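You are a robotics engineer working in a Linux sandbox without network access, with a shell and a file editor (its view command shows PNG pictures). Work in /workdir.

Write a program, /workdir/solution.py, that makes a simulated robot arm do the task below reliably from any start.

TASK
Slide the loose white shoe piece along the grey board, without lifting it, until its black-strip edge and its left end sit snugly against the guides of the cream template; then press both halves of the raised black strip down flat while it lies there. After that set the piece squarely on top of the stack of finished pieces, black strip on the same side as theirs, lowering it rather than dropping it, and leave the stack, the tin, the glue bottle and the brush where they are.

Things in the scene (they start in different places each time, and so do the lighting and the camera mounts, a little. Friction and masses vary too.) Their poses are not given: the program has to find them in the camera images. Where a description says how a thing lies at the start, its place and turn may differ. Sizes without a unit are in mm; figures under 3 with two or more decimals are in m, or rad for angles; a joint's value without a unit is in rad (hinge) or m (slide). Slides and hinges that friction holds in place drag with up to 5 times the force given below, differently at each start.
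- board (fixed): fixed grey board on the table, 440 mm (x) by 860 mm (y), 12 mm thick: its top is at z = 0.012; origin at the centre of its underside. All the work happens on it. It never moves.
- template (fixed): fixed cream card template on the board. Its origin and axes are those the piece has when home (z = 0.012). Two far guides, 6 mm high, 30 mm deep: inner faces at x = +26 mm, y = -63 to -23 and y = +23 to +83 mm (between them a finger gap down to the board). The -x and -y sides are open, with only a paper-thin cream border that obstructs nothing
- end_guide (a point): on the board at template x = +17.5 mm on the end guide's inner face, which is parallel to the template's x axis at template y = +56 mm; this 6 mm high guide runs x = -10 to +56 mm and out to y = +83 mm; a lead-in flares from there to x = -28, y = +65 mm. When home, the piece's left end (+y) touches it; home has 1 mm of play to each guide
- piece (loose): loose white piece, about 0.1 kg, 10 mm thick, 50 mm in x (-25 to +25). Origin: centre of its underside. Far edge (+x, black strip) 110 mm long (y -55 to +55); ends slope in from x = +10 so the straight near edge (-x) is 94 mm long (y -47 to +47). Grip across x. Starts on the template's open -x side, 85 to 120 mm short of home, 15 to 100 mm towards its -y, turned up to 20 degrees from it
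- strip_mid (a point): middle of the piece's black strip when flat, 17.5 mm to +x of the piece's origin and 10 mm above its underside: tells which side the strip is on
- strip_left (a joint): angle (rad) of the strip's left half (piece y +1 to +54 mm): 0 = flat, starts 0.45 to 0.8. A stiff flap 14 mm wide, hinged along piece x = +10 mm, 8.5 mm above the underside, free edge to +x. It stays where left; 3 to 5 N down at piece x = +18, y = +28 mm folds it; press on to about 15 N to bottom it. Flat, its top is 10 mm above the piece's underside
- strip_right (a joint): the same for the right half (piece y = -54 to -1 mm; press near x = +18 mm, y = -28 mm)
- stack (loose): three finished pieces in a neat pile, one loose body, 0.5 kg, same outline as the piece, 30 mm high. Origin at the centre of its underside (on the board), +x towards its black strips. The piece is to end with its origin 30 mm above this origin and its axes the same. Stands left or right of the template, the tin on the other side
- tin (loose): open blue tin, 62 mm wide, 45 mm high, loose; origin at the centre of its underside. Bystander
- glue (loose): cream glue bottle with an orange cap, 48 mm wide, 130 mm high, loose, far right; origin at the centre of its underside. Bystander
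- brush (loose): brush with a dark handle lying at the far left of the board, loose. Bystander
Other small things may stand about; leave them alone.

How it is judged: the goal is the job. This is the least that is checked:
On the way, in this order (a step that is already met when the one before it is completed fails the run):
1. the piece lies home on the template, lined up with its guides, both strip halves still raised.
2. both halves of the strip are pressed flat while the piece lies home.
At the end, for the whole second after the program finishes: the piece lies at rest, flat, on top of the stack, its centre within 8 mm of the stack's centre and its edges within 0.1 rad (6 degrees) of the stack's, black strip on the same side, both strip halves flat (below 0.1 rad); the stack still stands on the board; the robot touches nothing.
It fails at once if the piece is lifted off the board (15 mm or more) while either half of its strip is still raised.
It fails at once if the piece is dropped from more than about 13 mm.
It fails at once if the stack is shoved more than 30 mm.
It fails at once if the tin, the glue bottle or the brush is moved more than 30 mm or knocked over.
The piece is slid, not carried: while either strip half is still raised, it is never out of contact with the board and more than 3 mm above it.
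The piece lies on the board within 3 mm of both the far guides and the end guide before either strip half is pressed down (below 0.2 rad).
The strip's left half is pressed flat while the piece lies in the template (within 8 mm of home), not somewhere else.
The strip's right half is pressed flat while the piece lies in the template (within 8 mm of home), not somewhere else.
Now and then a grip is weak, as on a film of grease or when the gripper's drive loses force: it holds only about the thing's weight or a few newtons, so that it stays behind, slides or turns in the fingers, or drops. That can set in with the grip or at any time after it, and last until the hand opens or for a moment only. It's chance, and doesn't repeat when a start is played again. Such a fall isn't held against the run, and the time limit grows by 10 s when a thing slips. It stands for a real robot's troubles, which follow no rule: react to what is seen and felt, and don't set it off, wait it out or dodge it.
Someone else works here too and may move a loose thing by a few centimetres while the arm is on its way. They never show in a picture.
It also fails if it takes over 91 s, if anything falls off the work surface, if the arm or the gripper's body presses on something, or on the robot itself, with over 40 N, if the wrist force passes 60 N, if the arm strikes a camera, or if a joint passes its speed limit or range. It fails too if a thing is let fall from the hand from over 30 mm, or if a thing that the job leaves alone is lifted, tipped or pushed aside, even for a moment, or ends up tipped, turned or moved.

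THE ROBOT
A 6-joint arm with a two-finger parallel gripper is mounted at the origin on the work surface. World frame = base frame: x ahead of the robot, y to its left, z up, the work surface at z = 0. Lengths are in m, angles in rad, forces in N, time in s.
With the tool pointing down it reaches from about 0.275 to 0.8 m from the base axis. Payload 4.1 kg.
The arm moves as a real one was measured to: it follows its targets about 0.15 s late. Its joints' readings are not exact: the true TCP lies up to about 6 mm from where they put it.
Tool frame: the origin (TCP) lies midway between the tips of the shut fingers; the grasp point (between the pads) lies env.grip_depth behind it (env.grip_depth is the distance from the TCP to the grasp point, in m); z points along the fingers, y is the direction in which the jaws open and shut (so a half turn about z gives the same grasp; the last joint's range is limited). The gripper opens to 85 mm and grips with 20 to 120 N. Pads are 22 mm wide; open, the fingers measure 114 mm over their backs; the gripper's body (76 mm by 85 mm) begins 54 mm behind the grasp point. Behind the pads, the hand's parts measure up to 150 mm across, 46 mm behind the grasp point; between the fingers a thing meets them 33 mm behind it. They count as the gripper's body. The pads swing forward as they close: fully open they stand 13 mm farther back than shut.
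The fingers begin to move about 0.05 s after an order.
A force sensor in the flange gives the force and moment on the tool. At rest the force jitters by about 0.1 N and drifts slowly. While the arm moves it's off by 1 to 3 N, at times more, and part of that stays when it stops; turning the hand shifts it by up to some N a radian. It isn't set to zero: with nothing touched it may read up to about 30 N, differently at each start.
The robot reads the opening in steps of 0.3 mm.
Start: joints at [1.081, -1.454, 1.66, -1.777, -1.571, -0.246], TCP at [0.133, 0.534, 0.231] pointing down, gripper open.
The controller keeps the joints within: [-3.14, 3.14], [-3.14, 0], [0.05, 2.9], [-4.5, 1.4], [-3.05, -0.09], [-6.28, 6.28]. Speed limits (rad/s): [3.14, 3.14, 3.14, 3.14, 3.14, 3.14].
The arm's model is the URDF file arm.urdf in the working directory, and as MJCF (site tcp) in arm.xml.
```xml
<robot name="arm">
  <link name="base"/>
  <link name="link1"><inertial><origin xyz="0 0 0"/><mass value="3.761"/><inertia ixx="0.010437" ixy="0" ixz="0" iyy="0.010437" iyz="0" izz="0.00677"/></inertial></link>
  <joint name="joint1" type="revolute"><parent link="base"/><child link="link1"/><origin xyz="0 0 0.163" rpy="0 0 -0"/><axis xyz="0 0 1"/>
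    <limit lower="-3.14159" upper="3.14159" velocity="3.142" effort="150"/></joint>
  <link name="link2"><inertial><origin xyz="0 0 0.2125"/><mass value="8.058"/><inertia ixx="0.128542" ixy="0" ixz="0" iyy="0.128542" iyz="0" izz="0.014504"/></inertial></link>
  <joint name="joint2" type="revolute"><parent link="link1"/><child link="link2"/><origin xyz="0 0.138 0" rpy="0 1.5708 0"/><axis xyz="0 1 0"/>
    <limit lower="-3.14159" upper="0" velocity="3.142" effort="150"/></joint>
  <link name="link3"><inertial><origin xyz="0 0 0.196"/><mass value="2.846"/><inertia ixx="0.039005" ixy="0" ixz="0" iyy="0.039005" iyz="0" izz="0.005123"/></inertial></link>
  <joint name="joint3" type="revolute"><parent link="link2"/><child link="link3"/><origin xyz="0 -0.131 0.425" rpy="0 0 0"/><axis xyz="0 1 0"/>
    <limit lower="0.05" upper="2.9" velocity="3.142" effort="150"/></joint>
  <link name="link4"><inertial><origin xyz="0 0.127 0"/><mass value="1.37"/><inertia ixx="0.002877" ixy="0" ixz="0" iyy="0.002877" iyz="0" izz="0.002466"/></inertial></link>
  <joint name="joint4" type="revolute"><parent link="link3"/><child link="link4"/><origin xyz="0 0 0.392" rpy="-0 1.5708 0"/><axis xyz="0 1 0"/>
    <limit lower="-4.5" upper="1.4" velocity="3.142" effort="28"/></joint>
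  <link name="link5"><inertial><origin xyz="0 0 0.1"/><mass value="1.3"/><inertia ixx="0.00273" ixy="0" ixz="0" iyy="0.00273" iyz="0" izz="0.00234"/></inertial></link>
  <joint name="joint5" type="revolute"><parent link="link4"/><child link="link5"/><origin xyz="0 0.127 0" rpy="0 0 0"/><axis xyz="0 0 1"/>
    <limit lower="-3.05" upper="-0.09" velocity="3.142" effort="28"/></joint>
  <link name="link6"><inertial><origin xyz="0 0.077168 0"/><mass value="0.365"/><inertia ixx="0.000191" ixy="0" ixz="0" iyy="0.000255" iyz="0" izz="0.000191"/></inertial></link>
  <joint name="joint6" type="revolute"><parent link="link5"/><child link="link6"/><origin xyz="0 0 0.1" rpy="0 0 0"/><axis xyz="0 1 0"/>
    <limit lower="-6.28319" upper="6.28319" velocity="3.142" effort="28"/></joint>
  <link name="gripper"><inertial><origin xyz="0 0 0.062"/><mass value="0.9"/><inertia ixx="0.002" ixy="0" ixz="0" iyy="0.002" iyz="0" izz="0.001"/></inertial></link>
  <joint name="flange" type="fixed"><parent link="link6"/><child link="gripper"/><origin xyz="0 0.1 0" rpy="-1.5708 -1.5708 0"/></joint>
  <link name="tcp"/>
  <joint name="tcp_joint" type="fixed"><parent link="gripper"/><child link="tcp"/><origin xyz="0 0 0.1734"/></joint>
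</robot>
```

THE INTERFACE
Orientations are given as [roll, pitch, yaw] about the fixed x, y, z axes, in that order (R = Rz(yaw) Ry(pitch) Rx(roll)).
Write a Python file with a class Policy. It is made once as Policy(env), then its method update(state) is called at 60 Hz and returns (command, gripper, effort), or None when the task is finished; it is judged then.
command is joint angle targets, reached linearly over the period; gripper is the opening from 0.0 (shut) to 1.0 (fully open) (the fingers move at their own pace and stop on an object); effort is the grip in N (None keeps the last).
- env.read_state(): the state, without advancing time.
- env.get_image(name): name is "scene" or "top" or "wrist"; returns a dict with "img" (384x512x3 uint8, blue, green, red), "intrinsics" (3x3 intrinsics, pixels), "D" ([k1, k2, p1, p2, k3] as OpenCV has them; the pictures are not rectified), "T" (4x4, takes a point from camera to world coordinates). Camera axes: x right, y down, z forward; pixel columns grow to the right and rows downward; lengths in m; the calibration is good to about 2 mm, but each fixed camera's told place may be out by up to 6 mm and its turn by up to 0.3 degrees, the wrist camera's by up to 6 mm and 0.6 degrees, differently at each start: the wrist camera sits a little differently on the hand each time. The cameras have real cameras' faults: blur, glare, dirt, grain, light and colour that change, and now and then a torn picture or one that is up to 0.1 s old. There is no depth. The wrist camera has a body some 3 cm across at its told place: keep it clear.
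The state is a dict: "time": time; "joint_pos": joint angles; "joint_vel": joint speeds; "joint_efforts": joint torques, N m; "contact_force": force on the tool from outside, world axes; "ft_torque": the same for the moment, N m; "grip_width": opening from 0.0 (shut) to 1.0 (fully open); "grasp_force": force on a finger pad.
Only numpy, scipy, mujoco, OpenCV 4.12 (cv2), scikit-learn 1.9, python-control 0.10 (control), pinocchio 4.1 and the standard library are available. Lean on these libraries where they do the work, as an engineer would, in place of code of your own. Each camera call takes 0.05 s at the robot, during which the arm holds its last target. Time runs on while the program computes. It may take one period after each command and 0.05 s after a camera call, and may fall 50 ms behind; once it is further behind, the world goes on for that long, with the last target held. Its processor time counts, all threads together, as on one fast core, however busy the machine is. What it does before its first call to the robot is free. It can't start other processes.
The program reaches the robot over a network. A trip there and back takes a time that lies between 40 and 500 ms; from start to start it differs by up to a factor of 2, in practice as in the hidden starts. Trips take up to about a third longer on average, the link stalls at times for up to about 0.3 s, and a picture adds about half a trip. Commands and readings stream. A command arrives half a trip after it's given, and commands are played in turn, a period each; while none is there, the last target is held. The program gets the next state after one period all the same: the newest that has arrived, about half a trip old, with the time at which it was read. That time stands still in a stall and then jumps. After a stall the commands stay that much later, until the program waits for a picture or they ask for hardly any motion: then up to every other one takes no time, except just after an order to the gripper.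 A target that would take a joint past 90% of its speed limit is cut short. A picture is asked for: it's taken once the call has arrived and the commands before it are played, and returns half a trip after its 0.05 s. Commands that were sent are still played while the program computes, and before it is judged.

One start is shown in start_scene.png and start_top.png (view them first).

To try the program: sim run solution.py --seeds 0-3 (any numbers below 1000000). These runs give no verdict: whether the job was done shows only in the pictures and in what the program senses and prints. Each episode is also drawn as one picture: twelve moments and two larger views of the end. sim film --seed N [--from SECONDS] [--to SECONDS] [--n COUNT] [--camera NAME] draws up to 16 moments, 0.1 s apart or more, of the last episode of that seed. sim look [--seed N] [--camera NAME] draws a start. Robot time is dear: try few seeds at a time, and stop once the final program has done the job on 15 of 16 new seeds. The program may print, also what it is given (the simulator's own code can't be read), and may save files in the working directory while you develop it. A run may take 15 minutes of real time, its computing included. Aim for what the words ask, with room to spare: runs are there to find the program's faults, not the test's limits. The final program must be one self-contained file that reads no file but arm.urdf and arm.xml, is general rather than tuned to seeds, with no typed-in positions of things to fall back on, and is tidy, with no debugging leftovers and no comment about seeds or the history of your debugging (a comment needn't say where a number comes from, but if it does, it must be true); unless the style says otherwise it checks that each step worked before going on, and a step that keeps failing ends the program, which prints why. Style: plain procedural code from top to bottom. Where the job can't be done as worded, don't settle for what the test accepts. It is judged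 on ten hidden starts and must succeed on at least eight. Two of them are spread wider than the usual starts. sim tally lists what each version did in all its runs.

View /workdir/start_scene.png

View /workdir/start_top.png

```bash
cd /workdir; ls -la; cat arm.xml; sim --help; nproc
```

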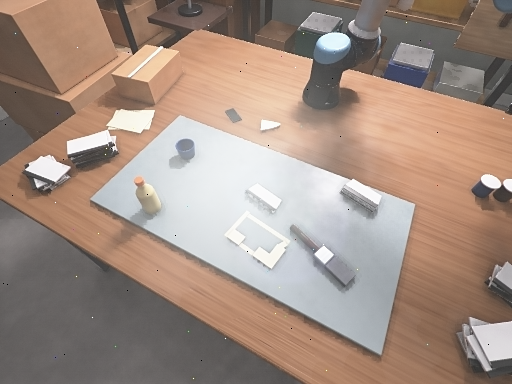

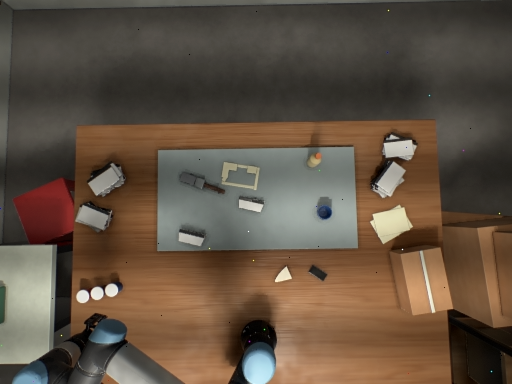

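```text
total 476
drwxr-xr-x  3 agent agent   4096 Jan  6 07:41 .
drwxr-xr-x 23 root  root    4096 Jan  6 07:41 ..
-rw-r--r--  1 agent agent   2853 Jan  1  1970 arm.urdf
-rw-r--r--  1 agent agent   1908 Jan  1  1970 arm.xml
drwxr-xr-x  2 agent agent   4096 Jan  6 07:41 pics
-rw-r--r--  1 agent agent 255566 Jan  1  1970 start_scene.png
-rw-r--r--  1 agent agent 204917 Jan  1  1970 start_top.png
<mujoco model="arm">
  <compiler angle="radian" eulerseq="XYZ"/>
  <worldbody>
    <body name="link1" pos="0 0 0.163" euler="0 0 -0">
      <joint name="joint1" axis="0 0 1" range="-3.14159 3.14159" armature="2.92"/>
      <inertial pos="0 0 0" mass="3.761" fullinertia="0.010437 0.010437 0.00677 0 0 0"/>
      <body name="link2" pos="0 0.138 0" euler="0 1.5708 0">
        <joint name="joint2" axis="0 1 0" range="-3.14159 0" armature="2.92"/>
        <inertial pos="0 0 0.2125" mass="8.058" fullinertia="0.128542 0.128542 0.014504 0 0 0"/>
        <body name="link3" pos="0 -0.131 0.425" euler="0 0 0">
          <joint name="joint3" axis="0 1 0" range="0.05 2.9" armature="2.59"/>
          <inertial pos="0 0 0.196" mass="2.846" fullinertia="0.039005 0.039005 0.005123 0 0 0"/>
          <body name="link4" pos="0 0 0.392" euler="-0 1.5708 0">
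            <joint name="joint4" axis="0 1 0" range="-4.5 1.4" armature="0.302"/>
            <inertial pos="0 0.127 0" mass="1.37" fullinertia="0.002877 0.002877 0.002466 0 0 0"/>
            <body name="link5" pos="0 0.127 0" euler="0 0 0">
              <joint name="joint5" axis="0 0 1" range="-3.05 -0.09" armature="0.297"/>
              <inertial pos="0 0 0.1" mass="1.3" fullinertia="0.00273 0.00273 0.00234 0 0 0"/>
              <body name="link6" pos="0 0 0.1" euler="0 0 0">
                <joint name="joint6" axis="0 1 0" range="-6.28319 6.28319" armature="0.292"/>
                <inertial pos="0 0.077168 0" mass="0.365" fullinertia="0.000191 0.000255 0.000191 0 0 0"/>
                <body name="gripper" pos="0 0.1 0" euler="-1.5708 -1.5708 0">
                  <inertial pos="0 0 0.062" mass="0.9" diaginertia="0.002 0.002 0.001"/>
                  <site name="tcp" pos="0 0 0.1734"/>
                </body>
              </body>
            </body>
          </body>
        </body>
      </body>
    </body>
  </worldbody>
</mujoco>usage: sim [-h] {run,look,film,tally} ...

positional arguments:
  {run,look,film,tally}

options:
  -h, --help            show this help message and exit
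4
```

```bash
cd /workdir; for c in run look film tally; do sim $c --help; done; ls pics; sim look --seed 1 --camera wrist; python -c "import sys;print(sys.version)"; pip list 2>/dev/null
```

```text
usage: sim run [-h] [--seeds SEEDS] [--film] program

positional arguments:
  program

options:
  -h, --help     show this help message and exit
  --seeds SEEDS
  --film
usage: sim look [-h] [--seed SEED] [--camera CAMERA]

options:
  -h, --help       show this help message and exit
  --seed SEED
  --camera CAMERA
usage: sim film [-h] [--seed SEED] [--from START] [--to STOP] [--n N]
                [--camera CAMERA]

options:
  -h, --help       show this help message and exit
  --seed SEED
  --from START
  --to STOP
  --n N
  --camera CAMERA
usage: sim tally [-h] [program]

positional arguments:
  program

options:
  -h, --help  show this help message and exit
picture: /workdir/pics/look_1.png
3.13.15 (main, Aug  5 2026, 12:25:43) [GCC 15.3.0]
```

View /workdir/pics/look_1.png

```bash
cd /workdir; python -c "
import cv2
a=cv2.imread('start_top.png');print(a.shape)
cv2.imwrite('/tmp/a.png',cv2.resize(a[135:265,145:370],None,fx=6,fy=6,interpolation=cv2.INTER_CUBIC))
a=cv2.imread('start_scene.png');print(a.shape)
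cv2.imwrite('/tmp/b.png',cv2.resize(a[130:310,160:420],None,fx=5,fy=5,interpolation=cv2.INTER_CUBIC))
"
```

View /tmp/a.png

View /tmp/b.png

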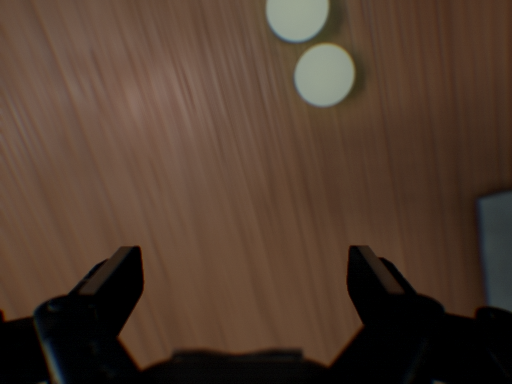

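```text
(384, 512, 3)
(384, 512, 3)
```

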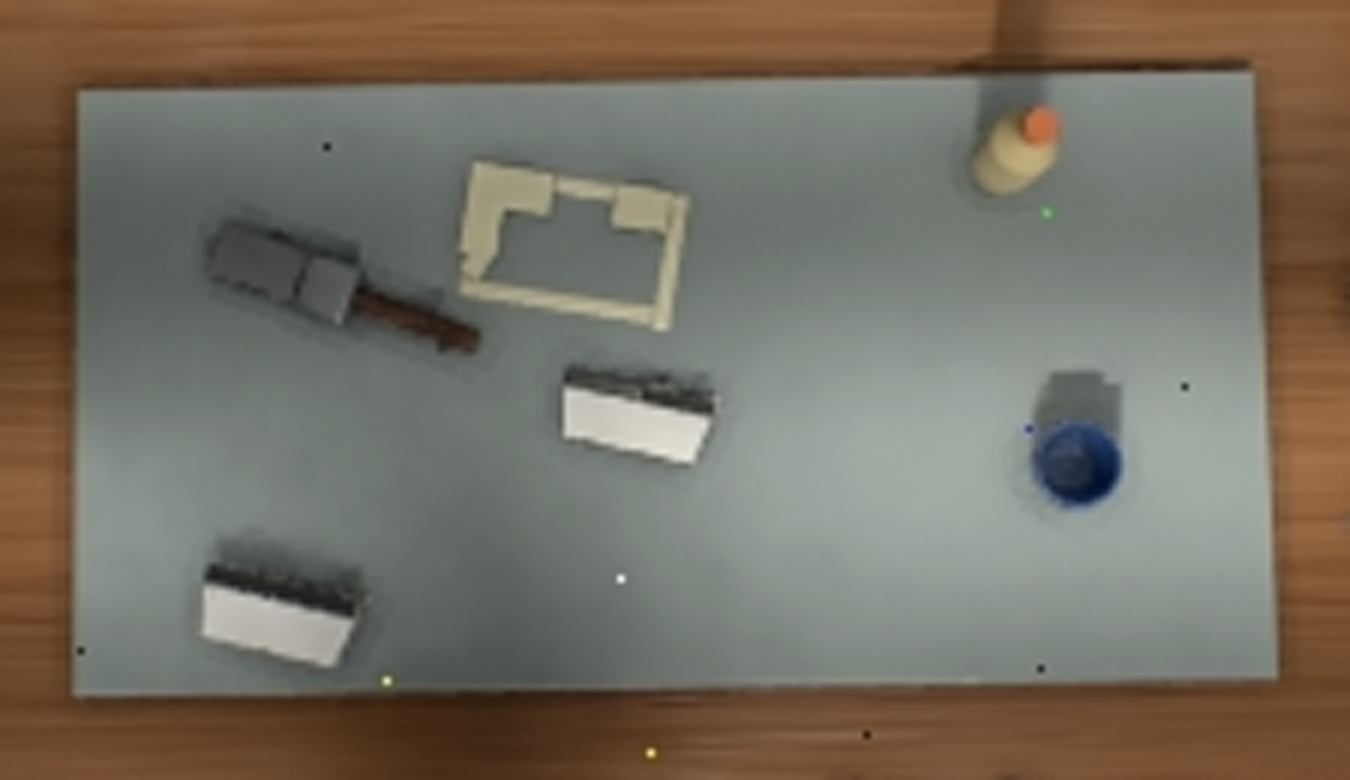

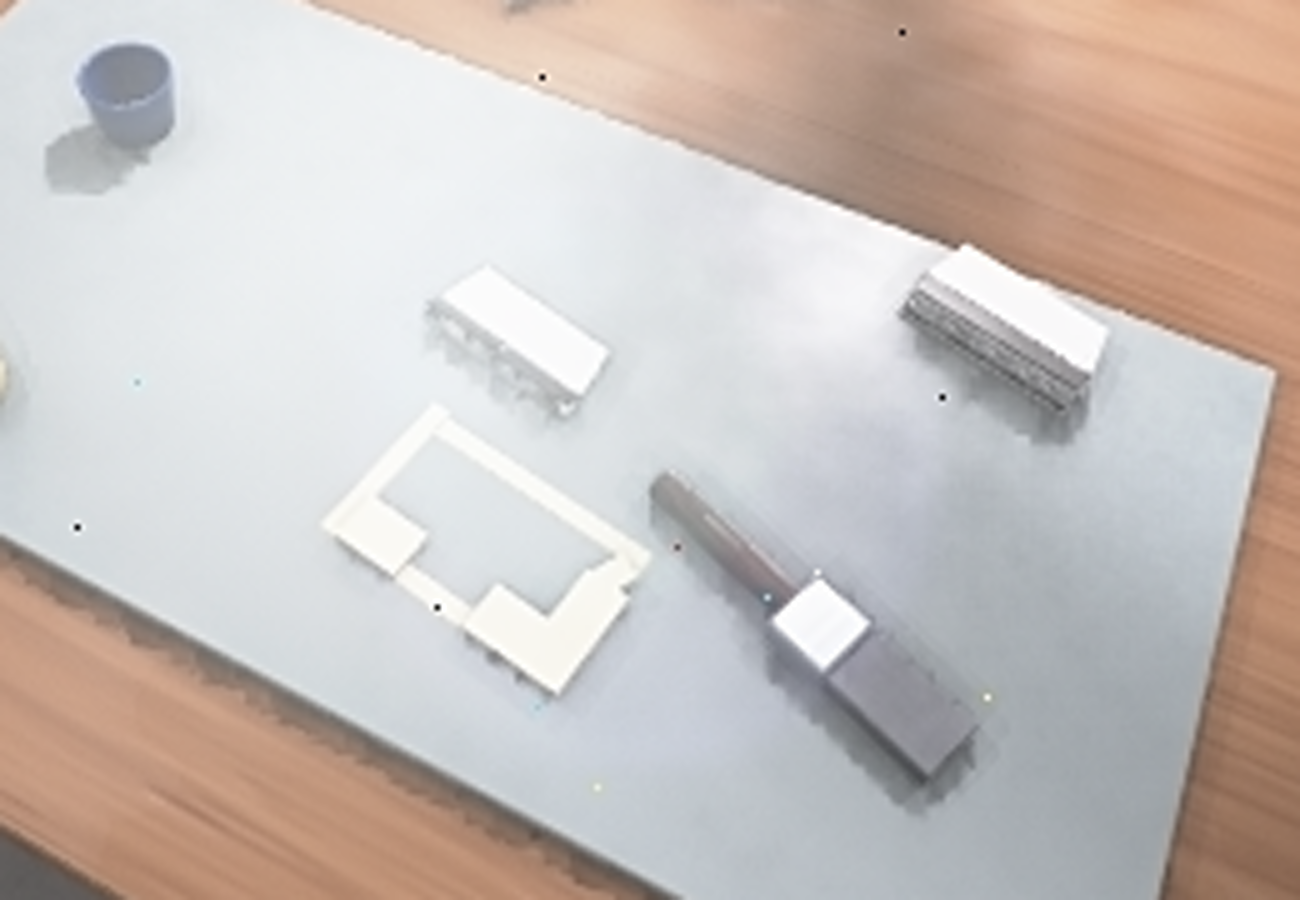

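```bash
mkdir -p /workdir/dev && cd /workdir; cat > dev/probe0.py <<'E'
import numpy as np, mujoco, pickle, time
np.set_printoptions(precision=4,suppress=True)
m=mujoco.MjModel.from_xml_path('arm.xml'); d=mujoco.MjData(m)
def fk(q):
    d.qpos[:]=q; mujoco.mj_kinematics(m,d); T=np.eye(4);T[:3,:3]=d.site_xmat[0].reshape(3,3);T[:3,3]=d.site_xpos[0];return T
class Policy:
    def __init__(s,env):
        s.env=env; s.g=s.run()
    def run(s):
        st=s.env.read_state(); print(st, s.env.grip_depth, [a for a in dir(s.env) if a[0]!='_'])
        q=np.array(st['joint_pos']); print(fk(q))
        for n in ['top','scene','wrist']:
            im=s.env.get_image(n); print(n,im.keys(),im['intrinsics'],im['D'],im['T'],s.env.read_state()['time'],sep='\n')
        print(np.linalg.inv(fk(q))@im['T'])
        for i in range(40):
            q2=q.copy(); q2[0]-=0.01*(i>=5)
            yield q2,1.0,None
            print(i,s.st['time'],s.st['joint_pos'][0]-q[0])
    def update(s,st):
        s.st=st
        return next(s.g,None)
E
sim run dev/probe0.py --seeds 0
```

```text
seed 0: ran (2.67 s)
  peaks (forces smoothed over 0.04 s; joint_speed as a share of its limit): {'wrist_N': 0.69, 'joint_speed': 0.02}
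  printed:
    {'time': 0.0, 'joint_pos': array([ 1.0809, -1.4535,  1.66  , -1.7773, -1.5708, -0.2461]), 'joint_vel': array([ 0.0018, -0.0013, -0.0035, -0.0015, -0.0031,  0.0002]), 'joint_efforts': array([  0.0086, -28.2186, -22.6458,  -2.5204,  -0.0076,   0.0045]), 'contact_force': array([  6.8297,  12.5331, -20.9551]), 'ft_torque': array([ 0.3308, -0.4084, -0.1358]), 'grasp_force': 0.0, 'grip_width': 0.9992974238875876} 0.0187 ['PlanningError', 'get_image', 'grip_depth', 'read_state']
    [[ 0.2414  0.9704 -0.      0.1327]
     [ 0.9704 -0.2414 -0.      0.5337]
     [-0.      0.     -1.      0.2313]
     [ 0.      0.      0.      1.    ]]
    top
    dict_keys(['img', 'intrinsics', 'D', 'T'])
    [[279.3707   0.     253.7987]
     [  0.     279.3707 196.044 ]
     [  0.       0.       1.    ]]
    [0. 0. 0. 0. 0.]
    [[-0.0073 -0.996   0.0892  0.4989]
     [-1.      0.0071 -0.0027 -0.0048]
     [ 0.0021 -0.0892 -0.996   1.183 ]
     [ 0.      0.      0.      1.    ]]
    0.1583
    scene
    dict_keys(['img', 'intrinsics', 'D', 'T'])
    [[278.9333   0.     255.7667]
     [  0.     278.9333 191.7667]
     [  0.       0.       1.    ]]
    [0. 0. 0. 0. 0.]
    [[-0.4509  0.7473 -0.4881  0.9863]
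     [ 0.8925  0.3819 -0.2399  0.2032]
     [ 0.0071 -0.5438 -0.8392  0.7264]
     [ 0.      0.      0.      1.    ]]
    0.3833
    wrist
    dict_keys(['img', 'intrinsics', 'D', 'T'])
    [[338.3467   0.     255.18  ]
     [  0.     338.3467 186.5933]
     [  0.       0.       1.    ]]
    [0.0232 0.     0.     0.     0.    ]
    [[ 0.9704 -0.2331 -0.0637  0.1496]
     [-0.2417 -0.9363 -0.2547  0.5984]
     [-0.0003  0.2626 -0.9649  0.374 ]
     [ 0.      0.      0.      1.    ]]
    0.5833
    [[-0.0003 -0.9649 -0.2626  0.0669]
     [ 1.     -0.0002 -0.0004  0.0007]
     [ 0.0003 -0.2626  0.9649 -0.1427]
     [ 0.      0.      0.      1.    ]]
    0 0.6 0.0
    1 0.6167 0.0
    2 0.625 0.0
    3 0.6417 0.0
    4 0.6583 0.0
    5 0.6667 0.0
    6 0.6833 0.0
    7 0.7 0.0
    8 0.7167 1.2000000000123023e-05
    9 0.7167 1.2000000000123023e-05
    10 0.7167 1.2000000000123023e-05
    11 0.7667 1.2000000000123023e-05
    12 0.7833 0.0
    13 0.8167 -0.00014399999999992197
    14 0.825 -0.00029999999999996696
    15 0.8333 -0.0005519999999998859
    16 0.85 -0.0013319999999998888
    17 0.8667 -0.0023519999999999097
    18 0.8833 -0.0034199999999999786
    19 0.9 -0.0044279999999998765
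    20 0.925 -0.005784000000000011
    21 0.95 -0.006863999999999981
    22 0.9667 -0.007439999999999891
    23 0.9833 -0.007943999999999951
    24 1.0 -0.008327999999999891
    25 1.0167 -0.008664000000000005
    26 1.025 -0.008796000000000026
    27 1.0333 -0.008928000000000047
    28 1.05 -0.009131999999999918
    29 1.075 -0.009383999999999837
    30 1.0917 -0.009503999999999957
    31 1.1167 -0.009647999999999879
    32 1.1333 -0.009719999999999951
    33 1.1417 -0.009743999999999975
    34 1.1583 -0.009792000000000023
    35 1.175 -0.009839999999999849
    36 1.2 -0.009887999999999897
    37 1.2167 -0.00990000000000002
    38 1.225 -0.009911999999999921
    39 1.2333 -0.009924000000000044
seed 0 drawn, picture: /workdir/pics/film_1_0.png
1 run
```

```bash
cd /workdir; for s in $(seq 0 15); do sim look --seed $s --camera top >/dev/null; cp pics/look_$s.png dev/top_$s.png; done; python -c "
import cv2,numpy as np
ims=[cv2.resize(cv2.imread(f'dev/top_{s}.png')[120:280,135:385],None,fx=2,fy=2,interpolation=cv2.INTER_CUBIC) for s in range(16)]
cv2.imwrite('/tmp/a.png',np.vstack([np.hstack(ims[i*4:i*4+4]) for i in range(4)]))"
```

View /tmp/a.png

```text
cp: cannot stat 'pics/look_0.png': No such file or directory
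[ WARN:0@0.009] global loadsave.cpp:275 findDecoder imread_('dev/top_0.png'): can't open/read file: check file path/integrity
Traceback (most recent call last):
  File "<string>", line 3, in <module>
    ims=[cv2.resize(cv2.imread(f'dev/top_{s}.png')[120:280,135:385],None,fx=2,fy=2,interpolation=cv2.INTER_CUBIC) for s in range(16)]
                    ~~~~~~~~~~~~~~~~~~~~~~~~~~~~~~^^^^^^^^^^^^^^^^^
TypeError: 'NoneType' object is not subscriptable
```

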